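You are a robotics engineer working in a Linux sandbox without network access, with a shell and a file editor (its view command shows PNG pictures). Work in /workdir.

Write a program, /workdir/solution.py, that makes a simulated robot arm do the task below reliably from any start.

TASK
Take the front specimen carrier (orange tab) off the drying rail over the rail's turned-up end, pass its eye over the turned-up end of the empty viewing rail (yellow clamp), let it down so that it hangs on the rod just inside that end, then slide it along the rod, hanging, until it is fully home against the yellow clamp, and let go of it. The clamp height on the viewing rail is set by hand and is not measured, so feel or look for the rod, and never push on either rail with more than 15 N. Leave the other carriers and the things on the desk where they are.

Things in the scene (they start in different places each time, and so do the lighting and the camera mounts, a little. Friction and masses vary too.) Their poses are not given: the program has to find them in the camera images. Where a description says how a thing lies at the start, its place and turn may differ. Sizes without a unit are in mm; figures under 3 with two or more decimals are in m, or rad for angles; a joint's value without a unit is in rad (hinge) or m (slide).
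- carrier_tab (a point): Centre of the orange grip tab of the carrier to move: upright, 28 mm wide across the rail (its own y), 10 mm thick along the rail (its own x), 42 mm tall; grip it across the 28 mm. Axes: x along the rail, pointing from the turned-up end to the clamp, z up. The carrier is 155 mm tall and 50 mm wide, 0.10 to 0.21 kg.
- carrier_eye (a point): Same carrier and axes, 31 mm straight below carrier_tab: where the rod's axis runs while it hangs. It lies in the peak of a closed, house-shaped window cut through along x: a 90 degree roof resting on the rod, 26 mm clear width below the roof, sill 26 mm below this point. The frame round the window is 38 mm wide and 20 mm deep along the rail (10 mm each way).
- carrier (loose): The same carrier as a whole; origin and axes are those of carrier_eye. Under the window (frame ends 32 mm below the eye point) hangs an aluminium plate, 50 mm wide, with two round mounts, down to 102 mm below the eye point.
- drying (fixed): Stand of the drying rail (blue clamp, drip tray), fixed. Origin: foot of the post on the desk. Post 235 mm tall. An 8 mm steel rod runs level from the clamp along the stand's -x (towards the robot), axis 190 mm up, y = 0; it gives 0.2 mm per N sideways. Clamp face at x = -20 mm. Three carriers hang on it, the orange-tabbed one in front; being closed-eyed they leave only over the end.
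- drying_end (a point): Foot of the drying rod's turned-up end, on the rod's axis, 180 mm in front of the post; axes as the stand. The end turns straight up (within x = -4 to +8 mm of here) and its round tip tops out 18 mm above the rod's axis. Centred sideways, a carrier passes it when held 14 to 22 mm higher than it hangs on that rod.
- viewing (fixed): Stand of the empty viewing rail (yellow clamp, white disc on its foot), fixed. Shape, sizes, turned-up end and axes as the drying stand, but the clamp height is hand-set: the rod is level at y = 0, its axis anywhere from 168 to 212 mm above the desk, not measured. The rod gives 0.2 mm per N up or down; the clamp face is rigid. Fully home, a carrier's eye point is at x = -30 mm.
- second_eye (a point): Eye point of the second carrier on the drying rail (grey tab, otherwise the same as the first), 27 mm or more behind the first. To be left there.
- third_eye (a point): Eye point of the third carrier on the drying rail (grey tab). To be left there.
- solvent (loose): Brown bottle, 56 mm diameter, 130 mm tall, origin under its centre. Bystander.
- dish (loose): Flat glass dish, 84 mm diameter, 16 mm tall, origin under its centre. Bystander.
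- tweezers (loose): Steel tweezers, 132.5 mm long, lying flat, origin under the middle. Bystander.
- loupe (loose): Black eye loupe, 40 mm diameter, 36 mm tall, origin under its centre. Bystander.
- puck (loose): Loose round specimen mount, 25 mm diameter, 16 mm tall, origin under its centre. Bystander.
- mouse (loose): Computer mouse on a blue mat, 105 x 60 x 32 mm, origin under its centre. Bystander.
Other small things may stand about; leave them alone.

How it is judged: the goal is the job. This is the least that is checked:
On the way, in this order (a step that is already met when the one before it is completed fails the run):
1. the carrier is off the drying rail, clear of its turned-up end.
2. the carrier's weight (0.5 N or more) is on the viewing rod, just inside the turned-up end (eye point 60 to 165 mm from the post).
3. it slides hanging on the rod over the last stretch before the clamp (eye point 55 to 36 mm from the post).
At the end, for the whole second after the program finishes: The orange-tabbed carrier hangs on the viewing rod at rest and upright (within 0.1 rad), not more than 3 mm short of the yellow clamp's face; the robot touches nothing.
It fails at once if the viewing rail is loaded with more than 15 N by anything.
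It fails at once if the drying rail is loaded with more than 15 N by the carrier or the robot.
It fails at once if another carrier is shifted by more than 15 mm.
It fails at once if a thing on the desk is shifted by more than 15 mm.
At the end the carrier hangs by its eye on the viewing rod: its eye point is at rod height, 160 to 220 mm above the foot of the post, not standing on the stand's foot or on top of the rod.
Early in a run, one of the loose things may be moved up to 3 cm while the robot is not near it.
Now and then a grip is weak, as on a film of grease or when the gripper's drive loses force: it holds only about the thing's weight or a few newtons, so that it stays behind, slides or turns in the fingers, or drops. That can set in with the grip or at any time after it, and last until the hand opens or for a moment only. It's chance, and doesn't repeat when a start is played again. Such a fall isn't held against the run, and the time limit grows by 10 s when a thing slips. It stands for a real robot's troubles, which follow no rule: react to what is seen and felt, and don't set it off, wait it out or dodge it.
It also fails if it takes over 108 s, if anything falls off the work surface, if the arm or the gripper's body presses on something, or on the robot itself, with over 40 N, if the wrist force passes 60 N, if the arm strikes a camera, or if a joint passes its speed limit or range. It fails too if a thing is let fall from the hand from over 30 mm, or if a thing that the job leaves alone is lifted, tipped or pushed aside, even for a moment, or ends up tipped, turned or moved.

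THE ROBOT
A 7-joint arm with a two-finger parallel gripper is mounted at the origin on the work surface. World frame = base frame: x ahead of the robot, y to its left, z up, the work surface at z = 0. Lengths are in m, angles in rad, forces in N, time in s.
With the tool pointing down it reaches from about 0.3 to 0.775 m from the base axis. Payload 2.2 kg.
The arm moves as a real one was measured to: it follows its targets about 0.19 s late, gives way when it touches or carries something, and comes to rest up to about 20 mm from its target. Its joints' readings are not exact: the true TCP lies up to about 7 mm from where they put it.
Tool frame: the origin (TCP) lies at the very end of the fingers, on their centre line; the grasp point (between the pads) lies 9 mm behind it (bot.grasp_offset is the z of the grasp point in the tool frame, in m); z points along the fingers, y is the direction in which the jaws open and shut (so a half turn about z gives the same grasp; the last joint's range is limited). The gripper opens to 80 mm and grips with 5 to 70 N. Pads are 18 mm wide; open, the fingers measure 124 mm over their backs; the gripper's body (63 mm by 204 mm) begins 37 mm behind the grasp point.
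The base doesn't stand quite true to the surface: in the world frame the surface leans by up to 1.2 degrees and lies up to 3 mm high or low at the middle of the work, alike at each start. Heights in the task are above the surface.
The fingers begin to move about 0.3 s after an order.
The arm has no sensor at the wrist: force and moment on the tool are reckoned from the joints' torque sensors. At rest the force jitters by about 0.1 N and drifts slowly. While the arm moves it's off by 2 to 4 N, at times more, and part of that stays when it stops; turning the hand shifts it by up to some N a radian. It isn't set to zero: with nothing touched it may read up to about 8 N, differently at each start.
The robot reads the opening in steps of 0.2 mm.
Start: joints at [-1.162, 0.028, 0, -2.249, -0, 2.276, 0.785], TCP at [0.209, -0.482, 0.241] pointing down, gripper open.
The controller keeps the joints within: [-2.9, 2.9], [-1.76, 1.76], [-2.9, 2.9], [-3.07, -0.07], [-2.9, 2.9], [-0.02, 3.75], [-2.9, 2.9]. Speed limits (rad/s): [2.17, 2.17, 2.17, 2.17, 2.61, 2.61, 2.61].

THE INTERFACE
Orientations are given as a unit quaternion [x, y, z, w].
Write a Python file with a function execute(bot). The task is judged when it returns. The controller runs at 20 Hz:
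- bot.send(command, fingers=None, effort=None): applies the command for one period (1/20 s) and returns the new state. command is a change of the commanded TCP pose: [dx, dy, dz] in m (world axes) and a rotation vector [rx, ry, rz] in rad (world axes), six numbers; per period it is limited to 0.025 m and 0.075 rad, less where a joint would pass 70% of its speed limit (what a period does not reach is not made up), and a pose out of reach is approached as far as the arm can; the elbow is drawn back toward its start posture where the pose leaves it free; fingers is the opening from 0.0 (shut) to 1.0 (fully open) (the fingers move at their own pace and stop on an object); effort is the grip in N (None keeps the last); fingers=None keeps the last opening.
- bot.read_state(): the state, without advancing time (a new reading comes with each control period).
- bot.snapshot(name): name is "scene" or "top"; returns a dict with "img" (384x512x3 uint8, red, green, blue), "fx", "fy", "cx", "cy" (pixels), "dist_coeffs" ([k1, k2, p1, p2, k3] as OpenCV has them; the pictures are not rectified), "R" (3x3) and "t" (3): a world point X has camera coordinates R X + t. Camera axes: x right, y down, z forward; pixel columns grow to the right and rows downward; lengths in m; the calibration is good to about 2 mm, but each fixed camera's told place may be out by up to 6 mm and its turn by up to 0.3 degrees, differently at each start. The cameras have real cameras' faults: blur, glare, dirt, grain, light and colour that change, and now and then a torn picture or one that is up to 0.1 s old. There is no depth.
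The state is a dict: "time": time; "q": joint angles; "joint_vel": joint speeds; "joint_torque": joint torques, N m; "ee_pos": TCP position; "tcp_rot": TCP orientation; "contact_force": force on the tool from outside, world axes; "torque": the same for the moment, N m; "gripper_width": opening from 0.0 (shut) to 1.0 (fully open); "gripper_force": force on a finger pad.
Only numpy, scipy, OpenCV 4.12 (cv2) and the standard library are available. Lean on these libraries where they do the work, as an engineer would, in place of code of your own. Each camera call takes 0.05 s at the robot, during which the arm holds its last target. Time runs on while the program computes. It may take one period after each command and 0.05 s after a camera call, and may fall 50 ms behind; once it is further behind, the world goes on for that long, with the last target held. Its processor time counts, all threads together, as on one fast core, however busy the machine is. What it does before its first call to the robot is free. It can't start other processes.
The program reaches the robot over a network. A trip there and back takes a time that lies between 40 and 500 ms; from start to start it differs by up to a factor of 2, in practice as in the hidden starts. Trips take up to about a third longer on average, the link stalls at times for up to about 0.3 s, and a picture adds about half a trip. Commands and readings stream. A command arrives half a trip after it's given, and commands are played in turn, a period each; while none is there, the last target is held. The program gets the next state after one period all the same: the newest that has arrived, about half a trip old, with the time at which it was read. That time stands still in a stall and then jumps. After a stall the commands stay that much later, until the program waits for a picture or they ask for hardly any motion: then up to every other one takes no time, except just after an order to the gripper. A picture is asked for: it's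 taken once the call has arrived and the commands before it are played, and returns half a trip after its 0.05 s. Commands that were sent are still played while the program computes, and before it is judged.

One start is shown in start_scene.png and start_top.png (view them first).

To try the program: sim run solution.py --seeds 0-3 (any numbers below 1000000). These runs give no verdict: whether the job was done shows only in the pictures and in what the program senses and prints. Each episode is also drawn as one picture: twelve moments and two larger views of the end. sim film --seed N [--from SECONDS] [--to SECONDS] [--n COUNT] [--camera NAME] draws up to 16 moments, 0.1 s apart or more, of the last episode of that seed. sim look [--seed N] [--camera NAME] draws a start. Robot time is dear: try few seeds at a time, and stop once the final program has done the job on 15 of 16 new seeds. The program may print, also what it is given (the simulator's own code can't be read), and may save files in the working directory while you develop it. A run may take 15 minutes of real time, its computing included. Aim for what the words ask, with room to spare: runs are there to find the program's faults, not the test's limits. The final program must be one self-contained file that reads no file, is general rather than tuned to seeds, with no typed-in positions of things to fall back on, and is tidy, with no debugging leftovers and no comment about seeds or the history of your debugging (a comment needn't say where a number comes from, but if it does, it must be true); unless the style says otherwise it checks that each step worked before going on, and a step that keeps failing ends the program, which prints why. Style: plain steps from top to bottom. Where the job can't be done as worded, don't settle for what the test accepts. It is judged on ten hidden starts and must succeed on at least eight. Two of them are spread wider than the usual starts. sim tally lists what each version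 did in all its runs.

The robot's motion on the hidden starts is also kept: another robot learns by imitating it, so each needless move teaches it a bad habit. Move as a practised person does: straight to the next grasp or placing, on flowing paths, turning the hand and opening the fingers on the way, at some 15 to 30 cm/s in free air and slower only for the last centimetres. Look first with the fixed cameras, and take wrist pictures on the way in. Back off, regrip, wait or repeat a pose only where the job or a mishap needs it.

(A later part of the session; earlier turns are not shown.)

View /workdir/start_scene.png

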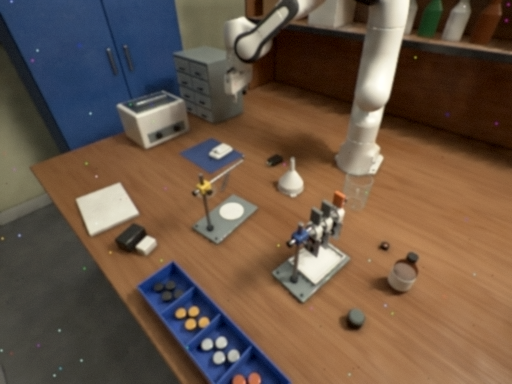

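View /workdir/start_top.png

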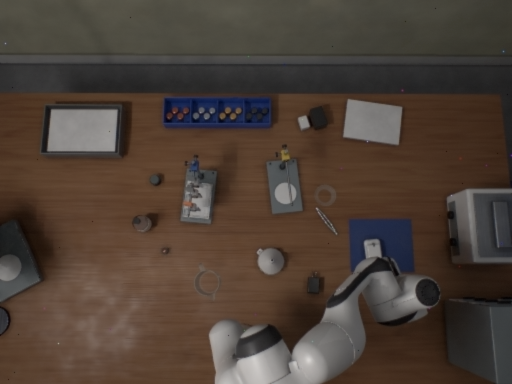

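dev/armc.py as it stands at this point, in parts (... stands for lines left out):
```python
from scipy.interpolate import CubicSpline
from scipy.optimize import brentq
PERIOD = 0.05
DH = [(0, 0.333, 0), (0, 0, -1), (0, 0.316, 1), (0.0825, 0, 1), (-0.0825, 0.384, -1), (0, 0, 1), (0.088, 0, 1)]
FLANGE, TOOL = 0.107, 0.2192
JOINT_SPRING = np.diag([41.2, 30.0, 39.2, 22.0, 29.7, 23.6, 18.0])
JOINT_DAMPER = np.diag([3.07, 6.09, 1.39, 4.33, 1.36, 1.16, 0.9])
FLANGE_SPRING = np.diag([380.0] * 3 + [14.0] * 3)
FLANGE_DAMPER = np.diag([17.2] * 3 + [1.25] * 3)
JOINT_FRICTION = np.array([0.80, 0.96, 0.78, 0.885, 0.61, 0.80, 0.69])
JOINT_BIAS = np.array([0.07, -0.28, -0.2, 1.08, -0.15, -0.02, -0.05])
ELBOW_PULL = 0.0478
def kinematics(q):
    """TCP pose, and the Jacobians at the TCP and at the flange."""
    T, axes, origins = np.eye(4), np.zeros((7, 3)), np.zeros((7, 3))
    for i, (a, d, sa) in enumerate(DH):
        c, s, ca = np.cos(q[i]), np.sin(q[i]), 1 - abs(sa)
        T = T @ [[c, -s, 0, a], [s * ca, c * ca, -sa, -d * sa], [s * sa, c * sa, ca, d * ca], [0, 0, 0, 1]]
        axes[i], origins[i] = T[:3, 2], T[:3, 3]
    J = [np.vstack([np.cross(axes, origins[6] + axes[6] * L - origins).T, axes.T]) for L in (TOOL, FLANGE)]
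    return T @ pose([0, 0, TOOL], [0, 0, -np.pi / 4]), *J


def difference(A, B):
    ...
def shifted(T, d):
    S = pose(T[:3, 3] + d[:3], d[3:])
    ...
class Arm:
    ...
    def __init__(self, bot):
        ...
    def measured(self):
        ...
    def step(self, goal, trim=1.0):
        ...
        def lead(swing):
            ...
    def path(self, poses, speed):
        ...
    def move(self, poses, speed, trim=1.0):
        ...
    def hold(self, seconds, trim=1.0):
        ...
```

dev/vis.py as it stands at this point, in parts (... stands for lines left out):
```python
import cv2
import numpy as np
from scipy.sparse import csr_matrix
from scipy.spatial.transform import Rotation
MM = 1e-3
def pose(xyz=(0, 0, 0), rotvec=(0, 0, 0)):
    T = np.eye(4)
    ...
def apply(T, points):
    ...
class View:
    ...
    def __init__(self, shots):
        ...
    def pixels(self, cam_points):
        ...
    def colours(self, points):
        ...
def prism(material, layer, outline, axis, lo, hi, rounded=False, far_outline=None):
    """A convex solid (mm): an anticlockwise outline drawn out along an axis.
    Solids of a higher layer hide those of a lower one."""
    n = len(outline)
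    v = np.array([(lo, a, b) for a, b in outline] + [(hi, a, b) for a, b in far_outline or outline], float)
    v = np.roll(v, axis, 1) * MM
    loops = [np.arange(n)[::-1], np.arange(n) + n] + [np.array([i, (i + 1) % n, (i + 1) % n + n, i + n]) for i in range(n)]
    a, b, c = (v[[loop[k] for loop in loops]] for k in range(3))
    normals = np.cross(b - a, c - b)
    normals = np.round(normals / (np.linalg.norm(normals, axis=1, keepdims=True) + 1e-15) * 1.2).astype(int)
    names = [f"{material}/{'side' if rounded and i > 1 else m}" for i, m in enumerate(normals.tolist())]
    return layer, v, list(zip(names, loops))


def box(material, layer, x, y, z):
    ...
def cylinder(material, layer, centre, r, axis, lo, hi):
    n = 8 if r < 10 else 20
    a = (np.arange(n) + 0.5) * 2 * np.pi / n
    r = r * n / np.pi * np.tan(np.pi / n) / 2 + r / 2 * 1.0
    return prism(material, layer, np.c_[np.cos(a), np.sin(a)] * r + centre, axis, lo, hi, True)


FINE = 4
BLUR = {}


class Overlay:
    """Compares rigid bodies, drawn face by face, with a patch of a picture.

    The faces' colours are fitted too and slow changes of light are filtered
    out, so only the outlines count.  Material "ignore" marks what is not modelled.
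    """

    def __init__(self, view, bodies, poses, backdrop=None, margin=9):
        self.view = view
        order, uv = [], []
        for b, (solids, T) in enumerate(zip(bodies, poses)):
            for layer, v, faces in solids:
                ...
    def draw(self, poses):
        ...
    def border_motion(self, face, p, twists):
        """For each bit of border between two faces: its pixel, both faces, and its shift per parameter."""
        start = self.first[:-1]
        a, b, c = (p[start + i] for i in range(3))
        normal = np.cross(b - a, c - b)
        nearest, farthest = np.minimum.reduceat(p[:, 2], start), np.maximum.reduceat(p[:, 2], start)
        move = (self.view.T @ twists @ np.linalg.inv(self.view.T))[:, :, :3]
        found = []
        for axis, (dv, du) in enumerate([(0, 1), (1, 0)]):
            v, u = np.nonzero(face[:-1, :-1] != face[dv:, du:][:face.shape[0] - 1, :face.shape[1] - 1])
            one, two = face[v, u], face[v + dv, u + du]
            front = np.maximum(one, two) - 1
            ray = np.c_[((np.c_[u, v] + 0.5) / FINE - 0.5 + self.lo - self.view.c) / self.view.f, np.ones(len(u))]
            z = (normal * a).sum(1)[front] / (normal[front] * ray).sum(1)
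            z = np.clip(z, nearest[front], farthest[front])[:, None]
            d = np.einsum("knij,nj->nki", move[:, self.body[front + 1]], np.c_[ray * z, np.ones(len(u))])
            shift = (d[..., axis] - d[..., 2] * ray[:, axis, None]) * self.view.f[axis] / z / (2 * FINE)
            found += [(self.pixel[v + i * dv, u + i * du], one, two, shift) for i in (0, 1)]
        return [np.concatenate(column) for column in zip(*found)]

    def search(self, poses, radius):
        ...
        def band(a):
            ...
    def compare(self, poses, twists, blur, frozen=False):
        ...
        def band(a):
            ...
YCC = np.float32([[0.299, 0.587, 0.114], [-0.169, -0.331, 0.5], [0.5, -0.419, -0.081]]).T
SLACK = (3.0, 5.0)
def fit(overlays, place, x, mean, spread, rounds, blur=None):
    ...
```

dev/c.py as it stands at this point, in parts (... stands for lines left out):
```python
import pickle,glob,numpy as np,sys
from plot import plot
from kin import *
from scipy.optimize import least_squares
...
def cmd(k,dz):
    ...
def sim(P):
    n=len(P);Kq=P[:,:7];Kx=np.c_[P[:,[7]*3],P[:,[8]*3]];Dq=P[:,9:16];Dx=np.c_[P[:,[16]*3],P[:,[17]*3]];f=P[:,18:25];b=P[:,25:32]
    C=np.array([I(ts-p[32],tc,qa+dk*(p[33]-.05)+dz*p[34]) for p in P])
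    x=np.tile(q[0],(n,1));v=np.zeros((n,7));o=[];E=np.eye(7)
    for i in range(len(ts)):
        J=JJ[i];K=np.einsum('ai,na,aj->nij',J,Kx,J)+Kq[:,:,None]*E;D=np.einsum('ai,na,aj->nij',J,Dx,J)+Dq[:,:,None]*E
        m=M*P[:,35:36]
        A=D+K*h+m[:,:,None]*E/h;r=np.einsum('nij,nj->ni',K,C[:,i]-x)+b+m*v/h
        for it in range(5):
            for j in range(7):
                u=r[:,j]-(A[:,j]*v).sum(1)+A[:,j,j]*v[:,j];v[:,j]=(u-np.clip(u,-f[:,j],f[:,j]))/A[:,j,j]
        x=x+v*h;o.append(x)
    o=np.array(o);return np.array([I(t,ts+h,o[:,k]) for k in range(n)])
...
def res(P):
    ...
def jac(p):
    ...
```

```bash
cd /workdir; cat > solution.py <<'E'
"""Move the orange-tabbed carrier from the drying rail to the viewing rail.

The eye clears a turned-up end by only 3 to 4 mm, less than the errors of the
cameras and of the arm.  So stands, hand and carrier are all located in the same
pictures, by drawing models of them over the pictures, and the arm's springiness
and joint friction are compensated.  The job itself is execute(), at the end.

Poses are 4x4 matrices.  The frames of rails, carrier and hand all have x along
the rail (towards the clamp) and z up.
"""
import cv2
import numpy as np
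from numpy.linalg import inv, norm
from scipy.optimize import brentq
from scipy.sparse import csr_matrix
from scipy.spatial.transform import Rotation

MM = 1e-3


def pose(xyz=(0, 0, 0), rotvec=(0, 0, 0)):
    T = np.eye(4)
    T[:3, :3] = cv2.Rodrigues(np.array(rotvec, float))[0]
    T[:3, 3] = xyz
    return T


def apply(T, points):
    return np.asarray(points) @ T[:3, :3].T + T[:3, 3]


def difference(A, B):
    """Shift and turn (outer axes) that take pose B to pose A."""
    return np.r_[A[:3, 3] - B[:3, 3], Rotation.from_matrix(A[:3, :3] @ B[:3, :3].T).as_rotvec()]


def shifted(T, d):
    S = pose(T[:3, 3] + d[:3], d[3:])
    S[:3, :3] = S[:3, :3] @ T[:3, :3]
    return S


class Failed(Exception):
    """The job cannot go on."""


class Slipped(Exception):
    """The carrier is no longer held as it should be."""


# ---------------------------------------------------------------- the arm

PERIOD = 0.05
LINKS = [(0, 0.333, 0), (0, 0, -1), (0, 0.316, 1), (0.0825, 0, 1), (-0.0825, 0.384, -1), (0, 0, 1), (0.088, 0, 1)]
FLANGE, TOOL = 0.107, 0.2192
TOOL_DOWN = pose(rotvec=[np.pi, 0, 0])
TURN_AS_LENGTH = np.array([1, 1, 1, 0.2, 0.2, 0.2])

# The arm's response, fitted to logged motions in free air.
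JOINT_SPRING, FLANGE_SPRING = np.diag([35.7, 30, 51.7, 19, 34.4, 19.9, 5.8]), np.diag([293] * 3 + [8.84] * 3)
JOINT_DAMPER, FLANGE_DAMPER = np.diag([3.66, 6.46, 9.57, 4.44, 3.53, 1.49, 0.5]), np.diag([21] * 3 + [1.08] * 3)
JOINT_MASS, FLANGE_MASS = np.diag([0.38, 0.76, 0.01, 0.01, 0.01, 0.06, 0.03]), np.diag([3] * 3 + [0] * 3)
JOINT_FRICTION = np.array([0.59, 0.88, 0.47, 0.73, 0.635, 0.64, 0.26])
JOINT_BIAS = np.array([-0.15, -0.24, 0.36, 0.86, -0.21, -0.06, -0.035])
ELBOW_PULL, START_DROOP = 0.041, 4.5 * MM

FAST, NEAR, CAREFUL = 0.28, 0.08, 0.022
GIVE = 3.5 * MM


def kinematics(q):
    """TCP pose, and the Jacobians at the TCP and at the flange."""
    T, axes, origins = np.eye(4), np.zeros((7, 3)), np.zeros((7, 3))
    for i, (a, d, sa) in enumerate(LINKS):
        c, s, ca = np.cos(q[i]), np.sin(q[i]), 1 - abs(sa)
        T = T @ [[c, -s, 0, a], [s * ca, c * ca, -sa, -d * sa], [s * sa, c * sa, ca, d * ca], [0, 0, 0, 1]]
        axes[i], origins[i] = T[:3, 2], T[:3, 3]
    J = [np.vstack([np.cross(axes, origins[6] + axes[6] * L - origins).T, axes.T]) for L in (TOOL, FLANGE)]
    return T @ pose([0, 0, TOOL], [0, 0, -np.pi / 4]), *J


class Arm:
    """Follows TCP paths closely, by commanding a pose that leads the springy, sticky joints."""

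    def __init__(self, bot):
        self.bot, self.state = bot, bot.read_state()
        self.q = self.q_command = np.array(self.state["q"])
        self.dq, self.sliding = np.zeros(7), np.zeros(7)
        self.goal = self.measured()
        self.command = pose([0, 0, -START_DROOP]) @ self.goal
        self.planned = [self.goal] * 8
        self.sag = np.zeros(6)          # the model's error, learned while nothing is touched
        self.give = np.zeros(6)         # how far the arm is pushed off its path
        self.weight, self.fresh = 0.0, True
        self.fingers = self.effort = None
        self.holding = False

    def measured(self):
        return pose(self.state["ee_pos"], Rotation.from_quat(self.state["tcp_rot"]).as_rotvec())

    def opening(self):
        return self.state["gripper_width"] * 80 * MM

    def step(self, goal, free):
        """One period towards goal.  Errors are corrected only when free, so that contacts stay soft."""
        self.goal = goal
        T, J, Jf = kinematics(self.q)
        compliance = inv(JOINT_SPRING + Jf.T @ FLANGE_SPRING @ Jf)
        damper, mass = JOINT_DAMPER + Jf.T @ FLANGE_DAMPER @ Jf, JOINT_MASS + Jf.T @ FLANGE_MASS @ Jf
        needed = np.linalg.pinv(J) @ difference(shifted(goal, -self.sag), T)
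        elbow = np.linalg.svd(J)[2][6]
        elbow_target = elbow @ self.q_command - ELBOW_PULL * self.q_command[2] * elbow[2]

        def lead(swing):
            dq = needed + swing * elbow
            sliding = np.clip(self.sliding + np.clip(dq / 0.0006, -0.7, 0.7), -1, 1)
            torque = 0.7 * mass @ (dq - self.dq) / PERIOD ** 2 + damper @ dq / PERIOD
            torque += JOINT_FRICTION * sliding - JOINT_BIAS + J[2] * self.weight
            return dq, self.q + dq, sliding, self.q + dq + compliance @ torque

        # The controller chooses the elbow, so plan with the swing that it will cause.
        swing = brentq(lambda s: elbow @ lead(s)[3] - elbow_target, -0.5, 0.5, xtol=1e-6)
        self.dq, self.q, self.sliding, self.q_command = lead(swing)
        change = difference(kinematics(self.q_command)[0], self.command)
        change /= max(1, norm(change[:3]) / 0.024, norm(change[3:]) / 0.072)
        self.command = shifted(self.command, change)
        before, self.state = self.state["time"], self.bot.send(change, self.fingers, self.effort)
        self.fresh = self.state["time"] > before

        # Readings come late, so compare them with the nearest of the recent poses.
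        self.planned = self.planned[1:] + [kinematics(self.q)[0]]
        if self.fresh:
            now = self.measured()
            self.give = min((difference(now, P) - self.sag for P in self.planned[:6]), key=lambda e: norm(e[:3]))
            speed = norm(difference(self.planned[0], self.planned[-1]) * TURN_AS_LENGTH) / (7 * PERIOD)
            self.sag += free * 0.15 * max(0, 1 - speed / NEAR) * self.give
        if self.holding and self.opening() < 20 * MM:
            raise Slipped("the carrier has left the fingers")

    def path(self, legs):
        """Poses a period apart along (pose, speed) legs, with corners and changes of speed rounded."""
        knots = np.array([np.zeros(6)] + [difference(P, self.goal) for P, _ in legs])
        speeds = np.array([speed for _, speed in legs])
        lengths = norm(np.diff(knots, axis=0) * TURN_AS_LENGTH, axis=1)
        times = np.r_[0, np.cumsum(lengths / speeds + 1e-6)]
        window = np.hanning(round((0.45 + 1.8 * speeds.max()) / PERIOD))[1:-1]
        t = np.arange(1 - len(window), times[-1] / PERIOD + len(window)) * PERIOD
        smooth = [np.convolve(np.interp(t, times, k), window / window.sum(), "valid") for k in knots.T]
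        return [shifted(self.goal, d) for d in np.transpose(smooth)[1:]]

    def move(self, *legs, free=True):
        for P in self.path(legs):
            self.step(P, free)

    def feel_along(self, *legs):
        """Move, but stop and return False if something is in the way of a careful leg."""
        for P in self.path(legs):
            careful = norm(difference(P, self.goal)[:3]) < 1.1 * CAREFUL * PERIOD
            fast_before = norm(difference(self.planned[0], self.planned[3])[:3]) > 6 * CAREFUL * PERIOD
            self.step(P, False)
            waited = 0
            while careful and not fast_before and (not self.fresh or norm(self.give[:3]) > GIVE):
                self.step(P, False)
                waited += self.fresh
                if waited > 10:
                    return False
        return True

    def hold(self, seconds):
        for _ in range(round(seconds / PERIOD)):
            self.step(self.goal, False)

    def settle(self):
        """Wait, briefly, until the arm is at its goal."""
        for i in range(16):
            self.step(self.goal, True)
            if i > 3 and norm(difference(self.measured(), self.goal)[:3]) < 0.8 * MM:
                break

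    def close(self, effort):
        """Close the fingers and tell whether they hold something as wide as the tab."""
        self.fingers, self.effort = 0.0, effort
        for _ in range(40):
            self.step(self.goal, False)
            if self.state["gripper_force"] > 0.5 * effort and self.opening() < 31 * MM:
                break
        self.holding = 24 * MM < self.opening() < 31 * MM
        return self.holding

    def open(self, width):
        self.holding, self.weight, self.fingers = False, 0.0, width / (80 * MM)
        for _ in range(40):
            if self.opening() > 34 * MM:
                return
            self.step(self.goal, False)
        raise Failed("the fingers do not open")


# ---------------------------------------------------------------- fitting models to pictures

FINE = 4                                # models are drawn this much finer than the pixels
BLUR = {"scene": (0.98, 1.97), "top": (0.58, 1.66)}         # of brightness and of colour, in pixels
BRIGHTNESS_AND_COLOUR = np.float32([[0.299, 0.587, 0.114], [-0.169, -0.331, 0.5], [0.5, -0.419, -0.081]]).T
CHANNELS = [([0], 3.0), ([1, 2], 5.0)]  # with a discount, since neighbouring pixels err alike


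class View:
    """A few pictures from one camera merged into one, with the camera's calibration."""

    def __init__(self, name, shots, T=None):
        s = shots[0]
        self.blur = BLUR[name]
        self.f, self.c = np.array([s["fx"], s["fy"]]), np.array([s["cx"], s["cy"]])
        self.T = np.vstack([np.c_[s["R"], s["t"]], [0, 0, 0, 1]]) if T is None else T
        imgs = np.float32([shot["img"] for shot in shots])
        self.img = imgs.sum(0) - imgs.max(0) - imgs.min(0) if len(imgs) == 3 else imgs.mean(0)
        if np.any(s["dist_coeffs"]):
            K = np.array([[s["fx"], 0, s["cx"]], [0, s["fy"], s["cy"]], [0, 0, 1]])
            self.img = cv2.undistort(self.img, K, np.array(s["dist_coeffs"]))

    def pixels(self, camera_points):
        return camera_points[..., :2] / camera_points[..., 2:] * self.f + self.c

    def tint(self, points, more, less):
        """By how much one colour channel exceeds another at a grid of world points."""
        uv = self.pixels(apply(self.T, points)).astype(np.float32)
        rgb = cv2.remap(self.img, uv, None, cv2.INTER_LINEAR, borderMode=cv2.BORDER_REPLICATE)
        return (rgb[..., more] - rgb[..., less]) / (rgb.sum(2) + 20)


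def prism(material, layer, outline, axis, lo, hi, rounded=False, far_outline=None):
    """A convex solid (mm): an anticlockwise outline drawn out along an axis.

    Higher layers hide lower ones.  Faces of one material that look the same way share a colour.
    """
    n = len(outline)
    v = np.array([(lo, a, b) for a, b in outline] + [(hi, a, b) for a, b in far_outline or outline], float)
    v = np.roll(v, axis, 1) * MM
    loops = [np.arange(n)[::-1], np.arange(n) + n]
    loops += [np.array([i, (i + 1) % n, (i + 1) % n + n, i + n]) for i in range(n)]
    a, b, c = (v[[loop[k] for loop in loops]] for k in range(3))
    normals = np.cross(b - a, c - b)
    ways = np.round(1.2 * normals / norm(normals, axis=1, keepdims=True)).astype(int).tolist()
    names = [f"{material}/{'side' if rounded and i > 1 else way}" for i, way in enumerate(ways)]
    return layer, v, list(zip(names, loops, normals))


def box(material, layer, x, y, z):
    return prism(material, layer, [(x[0], y[0]), (x[1], y[0]), (x[1], y[1]), (x[0], y[1])], 2, *z)


def cylinder(material, layer, centre, radius, axis, lo, hi):
    n = 8 if radius < 10 else 20
    a = (np.arange(n) + 0.5) * 2 * np.pi / n
    radius *= (1 + np.tan(np.pi / n) * n / np.pi) / 2
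    return prism(material, layer, np.c_[np.cos(a), np.sin(a)] * radius + centre, axis, lo, hi, True)


class Overlay:
    """Compares rigid bodies, drawn face by face, with a patch of a picture.

    The faces' colours are fitted too, and slow changes of light are filtered out, so only
    outlines count.  The material "ignore" covers what is not modelled.  A backdrop is an
    earlier view that shows what lies behind the bodies.
    """

    def __init__(self, view, bodies, poses, backdrop=None, margin=9):
        self.view = view
        faces, extent = [], []
        for body, (solids, T) in enumerate(zip(bodies, poses)):
            camera = inv(view.T @ T)[:3, 3]
            for layer, v, sides in solids:
                distance = norm(v.mean(0) - camera)
                faces += [(layer, -distance, body, name, v[loop]) for name, loop, normal in sides
                          if normal @ (camera - v[loop[0]]) > 0]
                if not sides[0][0].startswith("ignore"):
                    extent.append(view.pixels(apply(view.T @ T, v)))
        _, _, body, name, corners = zip(*sorted(faces, key=lambda face: face[:2]))
        names = ["background/"] + sorted(set(name))
        self.label, self.body = np.array([0] + [names.index(n) for n in name]), np.array(body)
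        self.corners, self.first = np.vstack(corners), np.cumsum([0] + [len(c) for c in corners])
        material = np.array([n.split("/")[0] for n in names])
        self.ignored = material == "ignore"
        same, identity = material[:, None] == material, np.eye(len(names))
        self.alike = 0.3 * (identity - same / same.sum(1)) + 0.003 * identity

        self.lo = np.maximum(np.vstack(extent).min(0).astype(int) - margin, 0)
        hi = np.vstack(extent).max(0).astype(int) + margin
        window = np.s_[self.lo[1]:hi[1], self.lo[0]:hi[0]]
        self.patch = view.img[window] @ BRIGHTNESS_AND_COLOUR
        self.h, self.w = self.patch.shape[:2]
        self.behind = np.zeros_like(self.patch)
        if backdrop is not None:
            gain = np.median((view.img[::6, ::6] + 1) / (backdrop.img[::6, ::6] + 1), (0, 1))
            self.behind = backdrop.img[window] * gain @ BRIGHTNESS_AND_COLOUR
        self.pixel = (np.arange(self.h * FINE) // FINE * self.w)[:, None] + np.arange(self.w * FINE) // FINE
        self.trust = np.ones((2, self.h * self.w), np.float32)

    def draw(self, poses):
        """Draw the bodies; note how much of each pixel each colour covers, and which pixels count."""
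        T = (self.view.T @ np.array(poses))[np.repeat(self.body, np.diff(self.first))]
        self.points = np.einsum("nij,nj->ni", T[:, :3, :3], self.corners) + T[:, :3, 3]
        uv = np.round(((self.view.pixels(self.points) - self.lo + 0.5) * FINE - 0.5) * 16).astype(np.int32)
        self.face = np.zeros(self.pixel.shape, np.uint16)
        for k in range(len(self.body)):
            cv2.fillConvexPoly(self.face, uv[self.first[k]:self.first[k + 1]], k + 1, cv2.LINE_8, 4)
        n = len(self.ignored)
        count = np.bincount((self.pixel * n + self.label[self.face]).ravel(), minlength=self.h * self.w * n)
        self.cover = count.astype(np.float32).reshape(self.h, self.w, n) / FINE ** 2
        ignored = self.cover[..., self.ignored].sum(2)
        self.known = np.float32(cv2.dilate(ignored, np.ones((3, 3))) < 0.5)[..., None]
        near = cv2.dilate(1 - self.cover[..., 0] - ignored, np.ones((7, 7))) > 0.5
        self.used = np.flatnonzero(near * self.known[..., 0])
        self.share = cv2.blur(self.known, (9, 9))[..., None] + 1e-6

    def detail(self, image):
        """The pixels that count, less their surroundings' mean."""
        mean = cv2.blur(image * self.known, (9, 9)).reshape(image.shape) / self.share
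        return (image - mean).reshape(self.h * self.w, -1)[self.used]

    def explained(self, poses, channel=0, shifts=((0, 0),)):
        """How much of the patch the bodies explain, for each of some shifts in whole pixels."""
        self.draw(poses)
        patch, behind = (np.dstack([np.roll(image[..., channel], (-v, -u), (0, 1)) for u, v in shifts])
                         for image in (self.patch, self.behind))
        cover = cv2.GaussianBlur(self.cover, (0, 0), self.view.blur[channel > 0])
        A, y = self.detail(cover), self.detail(patch - behind * cover[..., :1])
        left = y - A @ np.linalg.solve(A.T @ A + self.alike, A.T @ y)
        return (self.detail(patch - behind) ** 2).sum(0) - (left ** 2).sum(0)

    def best_shift(self, poses, radius):
        """The shift (world axes) across the line of sight that explains most."""
        shifts = [(u, v) for u in range(-radius, radius + 1) for v in range(-radius, radius + 1)]
        best = shifts[self.explained(poses, 0, shifts).argmax()]
        return self.view.T[:3, :3].T @ np.r_[best / self.view.f * self.points[:, 2].mean(), 0]

    def borders(self, twists):
        """For each bit of border between two faces: its pixel, both faces, and its shift per parameter."""
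        start, face, p = self.first[:-1], self.face, self.points
        normal = np.cross(p[start + 1] - p[start], p[start + 2] - p[start + 1])
        nearest, farthest = np.minimum.reduceat(p[:, 2], start), np.maximum.reduceat(p[:, 2], start)
        motion = (self.view.T @ twists @ inv(self.view.T))[:, :, :3]
        found = []
        for axis, (dv, du) in enumerate([(0, 1), (1, 0)]):
            v, u = np.nonzero(face[:-1, :-1] != np.roll(face, (-dv, -du), (0, 1))[:-1, :-1])
            one, two = face[v, u], face[v + dv, u + du]
            front = np.maximum(one, two) - 1
            ray = np.c_[((np.c_[u, v] + 0.5) / FINE - 0.5 + self.lo - self.view.c) / self.view.f, np.ones(len(u))]
            z = (normal * p[start]).sum(1)[front] / (normal[front] * ray).sum(1)
            z = np.clip(z, nearest[front], farthest[front])[:, None]
            d = np.einsum("knij,nj->nki", motion[:, self.body[front]], np.c_[ray * z, np.ones(len(u))])
            shift = (d[..., axis] - d[..., 2] * ray[:, axis, None]) * self.view.f[axis] / z / (2 * FINE)
            found += [(self.pixel[v + i * dv, u + i * du], one, two, shift) for i in (0, 1)]
        return [np.concatenate(column) for column in zip(*found)]

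    def compare(self, poses, twists, extra_blur):
        """Normal equations, and the share of the detail that is left unexplained.

        twists[k, b] is the motion of body b per unit of parameter k.
        """
        self.draw(poses)
        live = np.flatnonzero(np.abs(twists).sum((1, 2, 3)))
        pixel, one, two, shift = self.borders(twists[live])
        if len(self.used) < 20 or not len(pixel):
            raise Failed("a thing that has to be located is out of sight")
        gather = csr_matrix((np.ones(len(pixel)), (pixel, np.arange(len(pixel)))), (self.h * self.w, len(pixel)))
        H, g, misfit = np.zeros((len(twists),) * 2), np.zeros(len(twists)), 0
        for i, (channels, discount) in enumerate(CHANNELS):
            blur, behind = self.view.blur[i] + extra_blur, self.behind[..., channels]
            cover = cv2.GaussianBlur(self.cover, (0, 0), blur)
            A, y = self.detail(cover), self.detail(self.patch[..., channels] - behind * cover[..., :1])
            trust = self.trust[i, self.used, None]
            solver = np.float32(inv((A * trust).T @ A + self.alike)) @ (A * trust).T
            colour = solver @ y
            left = y - A @ colour
            whiten = np.linalg.cholesky(inv((left * trust).T @ left / trust.sum() + 0.3 * np.eye(len(channels))))
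            self.trust[i, self.used] = 1 / (1 + ((left @ whiten) ** 2).mean(1) / 4)
            misfit += (trust * left ** 2).sum() / (trust * y ** 2).sum() / 2

            contrast = colour[self.label[one]] - colour[self.label[two]]
            contrast += behind.reshape(-1, len(channels))[pixel] * ((one == 0) * 1.0 - (two == 0))[:, None]
            G = gather @ (shift[:, :, None] * (contrast @ whiten)[:, None]).reshape(len(pixel), -1)
            G = cv2.GaussianBlur(np.float32(G).reshape(self.h, self.w, -1), (0, 0), blur)
            G = self.detail(G.reshape(self.h, self.w, -1))
            G = ((G - A @ (solver @ G)) * np.sqrt(trust)).reshape(len(left), len(live), -1)
            G = G.transpose(1, 0, 2).reshape(len(live), -1) / discount
            H[np.ix_(live, live)] += G @ G.T
            g[live] += G @ (left @ whiten * np.sqrt(trust)).ravel() / discount
        return H, g, misfit


def fit(overlays, place, x, expected, spread, rounds=7, extra_blur=0.0):
    """Gauss-Newton fit of the parameters x; place(x) gives each overlay's poses.  Also returns the misfits."""
    x, prior = np.array(x, float), np.diag(np.array(spread, float) ** -2.0)
    for _ in range(rounds):
        poses, nudged = place(x), [place(x + 1e-6 * e) for e in np.eye(len(x))]
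        H, g, misfits = prior, prior @ (expected - x), []
        for i, overlay in enumerate(overlays):
            twists = (np.array([n[i] for n in nudged]) - poses[i]) / 1e-6 @ inv(poses[i])
            Hi, gi, misfit = overlay.compare(poses[i], twists, extra_blur)
            H, g, misfits = H + Hi, g + gi, misfits + [misfit]
        step = np.linalg.solve(H, g)
        x += 1.3 * step
        if step @ H @ step < 0.1:
            break
    return x, np.array(misfits)


# ---------------------------------------------------------------- shapes (mm), from the task or fitted to pictures

def stand_shape(rod_height):
    return [box("foot", 0, (-178, 29.3), (-59.4, 59.4), (0, 10.5)),
            cylinder("screw", 1, (18.2, -45), 6, 2, 10.5, 12.5), cylinder("screw", 1, (18.2, 45), 6, 2, 10.5, 12.5),
            cylinder("collar", 2, (0, 0), 11, 2, 10.5, 22), cylinder("post", 3, (0, 0), 5, 2, 22, rod_height - 5),
            cylinder("post", 6, (0, 0), 5, 2, min(rod_height + 17, 233), 235)]


def rod_shape(up_to, tip_layer):
    return [cylinder("rod", 4, (0, 0), 4, 0, -178, up_to), cylinder("tip", tip_layer, (-179, 0), 4, 2, 0, 17)]


def other_carriers_shape(front):
    """Wherever the grey carriers may hang, behind a front one."""
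    return [box("ignore", 6, (front + 24, -35), (-13, 13), (0, 51)),
            box("ignore", 4.6, (front + 19, -25), (-18, 18), (-32, 0)),
            box("ignore", 3.6, (front + 27, -30), (-24, 24), (-101, -32))]


def hand_shape(opening):
    """Fingers and the lower part of the gripper's body, about the TCP."""
    def body_outline(x, right, left):
        return [(x, 4 - right), (x, left - 4), (x - 4, left), (4 - x, left),
                (-x, left - 4), (-x, 4 - right), (4 - x, -right), (x - 4, -right)]

    solids = [prism("body", 8, body_outline(16.2, 96.4, 95.8), 2, 46, 85, far_outline=body_outline(26, 102.2, 104.7)),
              box("ignore", 9, (-32, 32), (-108, 112), (83, 120))]
    for side, layer in ((1, 7), (-1, 5)):
        for material, above, half, outline in (("pad", 0, 7.2, [(0, 0), (8.3, 0), (8.3, 15.1), (0, 15.1)]),
                                               ("fingertip", 0, 7.2, [(8.3, 0), (13.6, 0), (16.6, 16.2), (8.3, 16.2)]),
                                               ("finger", 0.5, 8.5, [(7.2, 16.2), (16.6, 16.2), (31.2, 47), (19.4, 47)])):
            outline = [(side * (opening / 2 + y), z) for y, z in outline][::side]
            solids.append(prism(material, layer + above, outline, 0, -half, half))
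    return solids


WRIST = [cylinder("wrist", 1, (0, 0), 40.2, 2, 230, 280), cylinder("ring", 2, (0, 0), 33.8, 2, 295.1, 295.2),
         cylinder("cap", 3, (0, 0), 33, 2, 295.3, 295.4),
         box("ignore", 0, (-45, 45), (-130, 130), (110, 140)), box("ignore", 1.5, (-130, -20), (-48, 48), (215, 280))]
TRAY = [box("well", 1, (-163.3, -21.7), (-54.8, 54.8), (11.6, 11.7)),
        box("far wall", 1.1, (-163.3, -158.9), (-54.8, 54.8), (11.7, 25.3)),
        box("right wall", 1.2, (-158.9, -21.7), (-54.8, -50.4), (11.7, 25.3)),
        box("left wall", 1.3, (-163.3, -21.7), (50.4, 54.8), (10.5, 25.3)),
        box("near wall", 1.4, (-26.1, -21.7), (-54.8, 54.8), (10.5, 25.3))]
DISC = [cylinder("disc", 1, (-104.4, 0), 42.2, 2, 10.5, 15.3)]
CLAMP = [box("clamp", 4, (-20, 14.6), (-11.9, 11.9), (-9.3, 9.7)), cylinder("post", 5, (0, 0), 5, 2, 9.7, 21),
         cylinder("bolt", 4, (0, 0), 3, 0, 14.6, 28.8), cylinder("knob", 4, (0, 0), 7.9, 0, 28.8, 34.6),
         cylinder("bolt", 4, (0, 3.9), 3, 1, 11.9, 28), cylinder("knob", 4, (0, 3.9), 7.9, 1, 28, 33.9)]
CARRIER = [box("tab", 6, (-5, 5), (-14, 14), (12.8, 52)),
           prism("frame", 4, [(-19, -32), (19, -32), (19, -2.8), (5.4, 12.8), (-5.4, 12.8), (-19, -2.8)], 0, -10, 10),
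           prism("window", 4, [(-13, -26), (13, -26), (13, -7.3), (0, 5.7), (-13, -7.3)], 0, 9.9, 10),
           box("plate", 3, (-2.3, 2.3), (-25, 25), (-102, -32)),
           cylinder("mount", 3.5, (0, -48.2), 12, 0, 2.3, 7.4), cylinder("mount", 3.5, (0, -80.5), 12, 0, 2.3, 7.4)]


# ---------------------------------------------------------------- looking

RED, GREEN, BLUE = range(3)
DRYING_HEIGHT = 190 * MM
PAD = 9 * MM                            # from the TCP up to the middle of the pads
# Means over many starts: how the desk lies under the base, and how the hand lies to where the joints put it.
DESK = pose([0.55, 0, -0.002], [-0.0165, 0.001, 0]) @ pose([-0.55, 0, 0])
USUAL_HAND_ERROR = np.array([-5.5, 2, 0, 5, 7, -8]) * 1e-3


def find_feet(views):
    """(x, y, turn) of the two stands, roughly: their feet are colourless rectangles on the wood."""
    cell = 4 * MM
    X, Y = np.meshgrid(np.arange(0.25, 0.9, cell), np.arange(-0.55, 0.55, cell), indexing="ij")
    tints = [view.tint(apply(DESK, np.dstack([X, Y, 0 * X + 10 * MM])), RED, BLUE) for view in views]
    wood = np.maximum(*[np.clip(abs(t / np.median(t)), 0, 1) for t in tints]).astype(np.float32)
    u, v = np.mgrid[-34:35, -34:35] * cell
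    turns, scores = np.arange(-0.66, 0.67, 0.03), []
    for a in turns:
        outside = np.maximum(abs(u * np.cos(a) + v * np.sin(a)) - 0.104, abs(v * np.cos(a) - u * np.sin(a)) - 0.06)
        edge = np.clip(outside / cell, -1, 1) * (abs(outside) < 16 * MM)
        edge /= np.where(edge > 0, edge[edge > 0].sum(), -edge[edge < 0].sum())
        scores.append(cv2.filter2D(wood, -1, edge, borderType=cv2.BORDER_CONSTANT))
    scores, feet = np.array(scores), []
    for _ in range(2):
        k, i, j = np.unravel_index(scores.argmax(), scores.shape)
        feet.append([X[i, j] + 0.074 * np.cos(turns[k]), Y[i, j] + 0.074 * np.sin(turns[k]), turns[k]])
        scores[:, np.hypot(X - X[i, j], Y - Y[i, j]) < 0.11] = -1
    return feet


def stand_pose(foot):
    return DESK @ pose([foot[0], foot[1], 0], [0, 0, foot[2]])


def find_clamp(views, foot):
    """How yellow a stand's post is, and the height at which it is most so."""
    heights = np.arange(166, 215, 2)
    points = [[(x, y, h + z) for x in (-12, 0, 8) for y in (-8, 8) for z in (-6, 6)] for h in heights]
    yellow = sum(view.tint(apply(stand_pose(foot), np.array(points) * MM), GREEN, BLUE) for view in views).mean(1)
    return yellow.mean(), heights[yellow.argmax()] * MM


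def find_tab(views, rail):
    """How orange it gets above a rail, and where along the rail."""
    places = np.arange(-176, -27, 2)
    points = [[(x, y, z) for y in (-8, 0, 8) for z in (25, 38, 48)] for x in places]
    orange = np.mean([view.tint(apply(rail, np.array(points) * MM), RED, GREEN) for view in views], (0, 2))
    return orange.max(), places[orange.argmax()] * MM


class Cell:
    """What is known of the rails, the hand and the carrier, all as the cameras see them."""

    def __init__(self, bot, arm):
        self.bot, self.arm = bot, arm
        self.hand_error = USUAL_HAND_ERROR      # the hand as seen, in the frame that the joints give
        self.grip = np.zeros(3)                 # the tab at the pads' middle (its x and z), and its turn there
        self.start = arm.goal

    def survey(self):
        """Locate both rails and the carrier, and bring the two cameras into agreement."""
        shots = [self.bot.snapshot(name) for name in ("scene", "top", "scene", "top", "scene")]
        views = [View("scene", shots[::2]), View("top", shots[1::2])]
        drying, viewing = sorted(find_feet(views), key=lambda foot: find_clamp(views, foot)[0])
        along = find_tab(views, stand_pose(drying) @ pose([0, 0, DRYING_HEIGHT]))[1]
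        x = rough = np.r_[drying, viewing, find_clamp(views, viewing)[1], along, np.zeros(12)]

        def things(x):
            D, V = stand_pose(x[:3]), stand_pose(x[3:6])
            return (np.array([D, D @ pose([0, 0, DRYING_HEIGHT]), D @ pose([x[7], 0, DRYING_HEIGHT])]),
                    np.array([V, V @ pose([0, 0, x[6]])]))

        def cameras(x):
            return [pose(e[:3], e[3:]) @ view.T for view, e in zip(views, x[8:].reshape(2, 6))]

        def place(x):
            return [inv(view.T) @ T @ poses for view, T in zip(views, cameras(x)) for poses in things(x)]

        for rounds, extra_blur in ((4, 0.6), (6, 0)):
            height, front = x[6] / MM, np.clip(x[7] / MM, -165, -70)
            shapes = ([stand_shape(190) + TRAY, CLAMP + rod_shape(front - 10, 4) + other_carriers_shape(front), CARRIER],
                      [stand_shape(height) + DISC, CLAMP + rod_shape(-20, 4.5)])
            overlays = [Overlay(views[i // 2], shapes[i % 2], poses) for i, poses in enumerate(place(x))]
            x, misfits = fit(overlays, place, x, rough, [1] * 8 + ([0.003] * 3 + [0.0025] * 3) * 2, rounds, extra_blur)
        (_, self.drying, _), (_, self.viewing) = things(x)
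        self.rod_height, self.along = x[6], x[7]
        views[0].T, views[1].T = cameras(x)
        self.scene, self.top = views
        return misfits.max() < 0.55 and 160 * MM < self.rod_height < 220 * MM

    def look(self, name, count=1):
        view = View(name, [self.bot.snapshot(name) for _ in range(count)], getattr(self, name).T)
        self.arm.state = self.bot.read_state()
        return view

    def hand(self, error=None):
        e = self.hand_error if error is None else error
        return self.arm.measured() @ TOOL_DOWN @ pose(e[:3], e[3:])

    def in_hand(self, grip=None):
        """The carrier's pose in the hand's frame."""
        x, z, turn = self.grip if grip is None else grip
        return pose([0, 0, PAD], [0, turn, 0]) @ pose([-x, 0, -z])

    def eye(self, rail):
        """Where the held carrier's eye point is, in a rail's frame."""
        return (inv(rail) @ self.hand() @ self.in_hand())[:3, 3]

    def tcp_for(self, frame, x=0.0, y=0.0, z=0.0):
        """The TCP pose that puts the held carrier's eye point at a place in a frame, upright."""
        error = pose(self.hand_error[:3], self.hand_error[3:])
        return frame @ pose([x, y, z]) @ inv(error @ self.in_hand()) @ TOOL_DOWN

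    def locate_hand(self):
        """Measure the hand's error from the fingers (scene camera) and the wrist's cap (top camera)."""
        scene, top = self.look("scene", 2), self.look("top")
        wrist = pose(rotvec=[0, 0, self.arm.state["q"][6] - np.pi / 4])
        shape = hand_shape(self.arm.opening() / MM)

        def place(error):
            return [[self.hand(error)], [self.hand(error) @ wrist]]

        if self.arm.holding:
            shape += [box("ignore", 6, (-9, 9), (-14, 14), (-30, 30))]
        poses = place(USUAL_HAND_ERROR)
        overlays = [Overlay(scene, [shape], poses[0], self.scene), Overlay(top, [WRIST], poses[1], self.top)]
        across, above = overlays[0].best_shift(poses[0], 5), overlays[1].best_shift(poses[1], 4)
        ray = self.hand()[:3, 3] - inv(scene.T)[:3, 3]
        shift = across + ray * (ray[:2] @ (above - across)[:2]) / (ray[:2] @ ray[:2])
        guess = USUAL_HAND_ERROR + np.r_[self.hand()[:3, :3].T @ shift, 0, 0, 0]
        error, misfits = fit(overlays, place, guess, USUAL_HAND_ERROR, [0.004] * 3 + [0.003] * 3)
        return error, misfits, scene

    def calibrate_hand(self):
        """Update the hand's error, and return the scene camera's view."""
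        for _ in range(3):
            error, misfits, scene = self.locate_hand()
            if misfits.max() < 0.7 and norm((error - USUAL_HAND_ERROR)[:3]) < 14 * MM:
                self.hand_error = error
                return scene
        raise Failed("the hand cannot be made out in the pictures")

    def locate_hanging(self, scene, rail):
        """Where along a rail the carrier hangs, how far it is tilted, and the fit's misfit."""
        along = find_tab([scene], rail)[1]
        if rail is self.drying:
            others = other_carriers_shape(min(along / MM, -70))
        else:
            others = CLAMP + rod_shape(-20, 4) + [cylinder("post", 6.5, (0, 0), 5, 2, 17, 236 - self.rod_height / MM),
                                                  cylinder("post", 3.8, (0, 0), 5, 2, -150, -5)]

        def place(x):
            return [[rail @ pose([x[0], 0, 0], [x[1], x[2], 0]), rail]]

        x = np.array([along, 0, 0])
        overlay = Overlay(scene, [CARRIER, others], place(x)[0])
        x = fit([overlay], place, x, x, [0.01, 0.01, 0.01], 3, 0.6)[0]
        x, misfits = fit([overlay], place, x, [along, 0, 0], [0.01, 0.03, 0.03])
        return x[0], norm(x[1:]), misfits[0]

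    def measure_grip(self, scene, on_drying):
        """How the carrier sits in the fingers now."""
        hand = self.hand()
        shapes = [CARRIER, hand_shape(self.arm.opening() / MM), []]
        if on_drying:
            shapes[2] = other_carriers_shape(min(self.along / MM, -70))
        backdrop = None if on_drying else self.scene

        def place(x):
            moved = pose(x[3:]) @ hand
            return [[moved @ self.in_hand(x[:3]), moved, self.drying]]

        expected = np.r_[self.grip, 0, 0, 0]
        overlay = Overlay(scene, shapes, place(expected)[0], backdrop, 14)
        turns = [0] if on_drying else [0, -0.15, 0.15, -0.35, 0.35]
        guesses = [expected + [0, slide * MM, turn, 0, 0, 0] for slide in (0, 6, 12, 18) for turn in turns]
        x = max(guesses, key=lambda x: overlay.explained(place(x)[0])[0])
        overlay = Overlay(scene, shapes, place(x)[0], backdrop)
        x, misfits = fit([overlay], place, x, expected, [1.5 * MM, 15 * MM, 0.2] + [0.8 * MM] * 3)
        return x[:3], misfits[0]


# ---------------------------------------------------------------- the job

GRIP_FORCE, CARRIER_WEIGHT = 50, 1.5
JAWS = 56 * MM
HOVER = 48 * MM                         # above the gripping pose; the fingertips are then clear of the tabs
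PASSING = 18.5 * MM                     # the lift that centres the eye on a turned-up end
INSIDE, OUTSIDE, HOME = -153 * MM, -208 * MM, -30 * MM      # the eye point along a rail
RETRIES = np.array([(0, 0), (0, 0), (0, 3), (0, -3), (3, 1), (-3, 1)]) * MM     # y, z to try at a turned-up end


def has_slipped(before, now):
    return abs(now[1] - before[1]) > 3 * MM or abs(now[2] - before[2]) > 0.06


def grip_on_rail(arm, cell, rail):
    """Grip the tab of the hanging carrier, at its middle unless the hand must stay above the post."""
    cell.grip = np.array([0, max(31 * MM, 206 * MM - cell.rod_height), 0])
    arm.fingers = JAWS / (80 * MM)
    above = cell.tcp_for(rail, cell.along, z=HOVER)
    way = difference(above, arm.goal)
    if norm(way[:2]) > 0.1:
        over = shifted(arm.goal, 0.45 * way)
        over[2, 3] = max(over[2, 3], 0.3)
        arm.move((over, FAST), (above, FAST))
    else:
        arm.move((above, NEAR))
    arm.settle()
    cell.along = cell.locate_hanging(cell.calibrate_hand(), rail)[0]
    arm.move((cell.tcp_for(rail, cell.along, z=HOVER - 12 * MM), NEAR), (cell.tcp_for(rail, cell.along), NEAR))
    if not arm.close(GRIP_FORCE):
        raise Slipped("the fingers did not close on the tab")
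    pads = apply(inv(rail) @ cell.hand(), [0, 0, PAD])
    cell.grip = np.array([pads[0] - cell.along, pads[2], 0])
    arm.weight = CARRIER_WEIGHT


def let_go(arm, cell, rail):
    """Open the hand and draw it up, leaving the carrier hanging on a rail."""
    arm.open(JAWS)
    along = cell.eye(rail)[0]
    cell.grip = np.array([0, 31 * MM, 0])
    arm.move((pose([0, 0, 25 * MM]) @ arm.goal, 0.12), (cell.tcp_for(rail, along - 20 * MM, z=HOVER + 15 * MM), 0.15))


def take_off_drying_rail(arm, cell):
    """Lift the carrier, draw it over the turned-up end and carry it to the viewing rail's end."""
    rail, inside = cell.drying, min(cell.along, INSIDE)
    for y, z in RETRIES:
        arm.move((cell.tcp_for(rail, inside, y, PASSING + z), 0.05), free=False)
        arm.settle()
        grip, _ = cell.measure_grip(cell.look("scene"), True)
        if has_slipped(cell.grip, grip):
            arm.move((cell.tcp_for(rail, inside, z=np.clip(grip[1] - cell.grip[1], 0, PASSING)), 0.03), free=False)
            raise Slipped("the carrier did not come up with the hand")
        clear = cell.tcp_for(rail, -203 * MM, y, PASSING + z)
        away, arrive = cell.tcp_for(rail, -225 * MM, z=PASSING), cell.tcp_for(cell.viewing, -225 * MM, z=PASSING)
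        if arm.feel_along((clear, CAREFUL), (away, 0.07), (arrive, 0.22), (cell.tcp_for(cell.viewing, OUTSIDE, z=PASSING), NEAR)):
            return
        print("The carrier caught on the drying rail's end.")
    raise Failed("the carrier will not pass the drying rail's end")


def hang_on_viewing_rail(arm, cell):
    """Pass the eye over the turned-up end and let it down.  Tells whether the grip has stayed sound."""
    rail, sound = cell.viewing, True
    for y, z in RETRIES:
        for _ in range(3):
            arm.settle()
            grip, _ = cell.measure_grip(cell.calibrate_hand(), False)
            if not has_slipped(cell.grip, grip):
                break
            print("The carrier has shifted in the fingers.")
            cell.grip, sound = grip, False
            arm.move((cell.tcp_for(rail, OUTSIDE, z=PASSING), NEAR))
        if arm.feel_along((cell.tcp_for(rail, OUTSIDE + 4 * MM, y, PASSING + z), CAREFUL),
                          (cell.tcp_for(rail, INSIDE - 3 * MM, y, PASSING + z), CAREFUL)):
            arm.move((cell.tcp_for(rail, INSIDE, z=-6 * MM), 0.03), free=False)
            arm.hold(0.25)
            if (rail[:3, :3].T @ arm.give[:3])[2] < 2 * MM:
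                raise Slipped("the rod is not felt under the carrier")
            return sound
        print("The carrier caught on the viewing rail's end.")
        arm.move((cell.tcp_for(rail, OUTSIDE, y, PASSING + z), 0.04), free=False)
    raise Failed("the eye will not pass the viewing rail's end")


def slide_home(arm, cell):
    """Slide the carrier, resting on the rod, until the clamp is felt; then ease off."""
    rail = cell.viewing
    _, y, z = cell.eye(rail)
    pressed = z - 4 * MM
    arm.move((cell.tcp_for(rail, HOME - 9 * MM, y, pressed), NEAR), (cell.tcp_for(rail, HOME + 7 * MM, y, pressed), 0.016),
             free=False)
    arm.hold(0.25)
    if (rail[:3, :3].T @ arm.give[:3])[0] > -4 * MM:
        arm.move((cell.tcp_for(rail, HOME + 11 * MM, y, pressed), 0.016), free=False)
        arm.hold(0.25)
    x, y, z = cell.eye(rail)
    arm.move((cell.tcp_for(rail, x + 2 * MM, y, z), 0.04), free=False)


def find_carrier(arm, cell):
    """After a slip: let go, look, and tell which rail the carrier hangs on."""
    rail = min((cell.drying, cell.viewing), key=lambda rail: abs(cell.eye(rail)[1]))
    let_go(arm, cell, rail)
    scene = cell.look("scene", 2)
    cell.along, tilt, misfit = cell.locate_hanging(scene, rail)
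    print('find', cell.along, tilt, misfit, find_tab([scene], rail), find_tab([cell.scene], cell.drying))
    if find_tab([scene], rail)[0] < 0.7 * find_tab([cell.scene], cell.drying)[0]:
        raise Failed("the carrier has fallen")
    return rail


def do_job(arm, cell):
    if not any(cell.survey() for _ in range(3)):
        raise Failed("the stands cannot be made out in the pictures")
    rail = cell.drying
    for _ in range(5):
        try:
            grip_on_rail(arm, cell, rail)
            if rail is cell.drying:
                take_off_drying_rail(arm, cell)
                if not hang_on_viewing_rail(arm, cell):
                    raise Slipped("the grip has to be renewed")
            slide_home(arm, cell)
            rail = cell.viewing
            let_go(arm, cell, rail)
            cell.along, tilt, _ = cell.locate_hanging(cell.look("scene", 2), rail)
            if cell.along > HOME - 2.5 * MM and tilt < 0.1:
                print(f"Done: the carrier hangs at the yellow clamp (gap seen: {(HOME - cell.along) / MM:.1f} mm).")
                return
            print("The carrier is not fully home.")
        except Slipped as slip:
            print(f"Slip: {slip}.")
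            rail = find_carrier(arm, cell)
    raise Failed("the carrier did not get home in five tries")


def execute(bot):
    arm = Arm(bot)
    try:
        do_job(arm, Cell(bot, arm))
    except Failed as reason:
        print(f"Stopped: {reason}.")
E
cat > dev/wrap.py <<'E'

# ---- development logging
import pickle, time as _time
np.set_printoptions(precision=2,suppress=True,linewidth=200)
_REC=dict(log=[],shots=[],calls=[])
class _Bot:
    def __init__(s,b): s.b=b
    def __getattr__(s,k): return getattr(s.b,k)
    def snapshot(s,n):
        x=s.b.snapshot(n);_REC['shots'].append((n,x,s.b.read_state(),len(_REC['log'])));return x
_step=Arm.step
def _st(self,goal,free):
    try: _step(self,goal,free)
    finally: _REC['log'].append(dict(goal=goal,cmd=self.command,s=self.state,sag=self.sag.copy(),off=self.give))
Arm.step=_st
def _tr(name,show):
    f=getattr(Cell,name)
    def g(self,*a):
        pre=dict(hand_error=self.hand_error,grip=self.grip,along=getattr(self,'along',0),holding=self.arm.holding)
        r=f(self,*a);_REC['calls'].append((name,len(_REC['shots']),pre,self.arm.state));print('  %.1f'%self.arm.state['time'],name,*show(self,r));return r
    setattr(Cell,name,g)
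_tr('survey',lambda s,r:(r,s.drying[:3,3]*1e3,s.viewing[:3,3]*1e3,np.array([s.along,s.rod_height])*1e3))
_tr('locate_hand',lambda s,r:(r[0]*1e3,r[1]))
_tr('locate_hanging',lambda s,r:(np.array(r)*[1e3,1,1],))
_tr('measure_grip',lambda s,r:(s.grip*1e3,(r[0]-s.grip)*1e3,round(float(r[1]),2)))
_sl=slide_home
def slide_home(arm,cell):
    print('  hung',cell.eye(cell.viewing)*1e3,arm.give[:3]*1e3);_sl(arm,cell);print('  home',cell.eye(cell.viewing)*1e3)
_ex=execute
def execute(bot):
    try: _ex(_Bot(bot))
    finally:
        n=int(abs(_REC['shots'][1][1]['t'][0])*1e7)%10000
        g=np.array([l['s']['gripper_force'] for l in _REC['log']]);w=np.array([l['s']['gripper_width'] for l in _REC['log']])*80
        print('  id',n,'weak steps',int(((g<40)&(w<29)).sum()));pickle.dump(_REC,open('/workdir/data/r%04d.pkl'%n,'wb'))
E
cat solution.py dev/wrap.py > dev/run.py; sim run dev/run.py --seeds 26-29
```

```text
seed 26: ran (27.88 s, 1.18 s of it while the program computed)
  peaks (forces smoothed over 0.04 s; joint_speed as a share of its limit): {'wrist_N': 3.97, 'joint_speed': 0.23}
  printed:
      0.0 survey True [632.5   69.13 186.8 ] [ 651.6  -184.95  186.37] [-143.86  185.39]
      6.5 locate_hand [-5.83  4.63 -1.11  5.62 10.14 -9.33] [0.41 0.42]
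      6.5 locate_hanging [-143.81    0.01    0.17]
      10.2 measure_grip [-0.58 30.1   0.  ] [1.56 1.71 2.85] 0.27
      16.1 locate_hand [ -6.19   6.31   0.3    5.9   10.51 -11.5 ] [0.28 0.32]
      16.1 measure_grip [-0.58 30.1   0.  ] [ 3.15  2.95 -0.32] 0.12
      hung [-152.96   -1.28   -2.76] [-0.26 -1.21  3.18]
      home [-28.13  -1.54  -0.28]
      26.4 locate_hanging [-29.64   0.02   0.4 ]
    Done: the carrier hangs at the yellow clamp (gap seen: -0.4 mm).
      id 5564 weak steps 1
seed 27: ran (29.72 s, 1.31 s of it while the program computed)
  peaks (forces smoothed over 0.04 s; joint_speed as a share of its limit): {'wrist_N': 3.91, 'joint_speed': 0.26}
  printed:
      0.0 survey True [673.64 204.2  184.53] [680.36 -75.2  187.86] [-127.46  188.73]
      7.0 locate_hand [-2.92  3.22  0.58  8.91  7.48 -8.64] [0.17 0.34]
      7.0 locate_hanging [-127.83    0.02    0.16]
      11.0 measure_grip [-0.5  30.69  0.  ] [ 1.59 -0.63 -7.1 ] 0.07
      17.1 locate_hand [-0.99  5.99  0.02  8.07  7.34 -5.  ] [0.17 0.31]
      17.1 measure_grip [-0.5  30.69  0.  ] [2.89 0.02 1.04] 0.03
      hung [-153.32   -0.43   -3.64] [-0.34 -0.45  2.25]
      home [-23.9   -0.66  -1.32]
      28.2 locate_hanging [-30.4    0.01   0.2 ]
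    Done: the carrier hangs at the yellow clamp (gap seen: 0.4 mm).
      id 1796 weak steps 1
seed 28: ran (29.5 s, 1.44 s of it while the program computed)
  peaks (forces smoothed over 0.04 s; joint_speed as a share of its limit): {'wrist_N': 4.63, 'joint_speed': 0.32}
  printed:
      0.0 survey True [627.48 282.91 183.28] [579.51 -67.03 195.45] [-129.83  196.35]
      6.9 locate_hand [ -4.87   2.93   1.22   2.96   8.46 -13.37] [0.29 0.36]
      6.9 locate_hanging [-129.69    0.02    0.32]
      10.7 measure_grip [-0.78 31.07  0.  ] [ 1.83  0.22 -1.9 ] 0.07
      17.8 locate_hand [-1.25  8.27  1.5   9.94  6.86 -3.84] [0.21 0.31]
      17.8 measure_grip [-0.78 31.07  0.  ] [2.35 0.73 7.21] 0.06
      hung [-152.89   -1.41   -2.77] [ 0.28 -1.32  3.14]
      home [-28.75  -1.53  -0.35]
      28.1 locate_hanging [-28.23   0.02   0.26]
    Done: the carrier hangs at the yellow clamp (gap seen: -1.8 mm).
      id 41 weak steps 1
seed 29: ran (24.94 s, 1.19 s of it while the program computed)
  peaks (forces smoothed over 0.04 s; joint_speed as a share of its limit): {'wrist_N': 2.6, 'joint_speed': 0.3}
  printed:
      0.0 survey True [584.77 245.77 183.94] [589.8  -96.78 171.15] [-143.23  171.56]
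      6.9 locate_hand [ -1.1   -1.04   2.46   8.58  11.48 -11.78] [0.2  0.18]
      6.9 locate_hanging [-143.27    0.03    0.06]
      10.5 measure_grip [-0.8  32.88  0.  ] [-0.49 -1.54 -2.1 ] 0.1
      17.0 locate_hand [-1.11  2.73  2.67 11.92 12.85 -8.85] [0.23 0.11]
      17.0 measure_grip [-0.8  32.88  0.  ] [0.65 0.59 4.72] 0.1
    Slip: the rod is not felt under the carrier.
      23.5 locate_hanging [-151.38    0.02    0.17]
    find -0.15138300603564642 0.02378128521629117 0.17450844 (np.float32(0.13738753), np.float64(-0.152)) (np.float32(0.1968214), np.float64(-0.14))
    Stopped: the carrier has fallen.
      id 6062 weak steps 1
seed 26 drawn, picture: /workdir/pics/film_33_26.png
seed 27 drawn, picture: /workdir/pics/film_33_27.png
seed 28 drawn, picture: /workdir/pics/film_33_28.png
seed 29 drawn, picture: /workdir/pics/film_33_29.png
4 run
```

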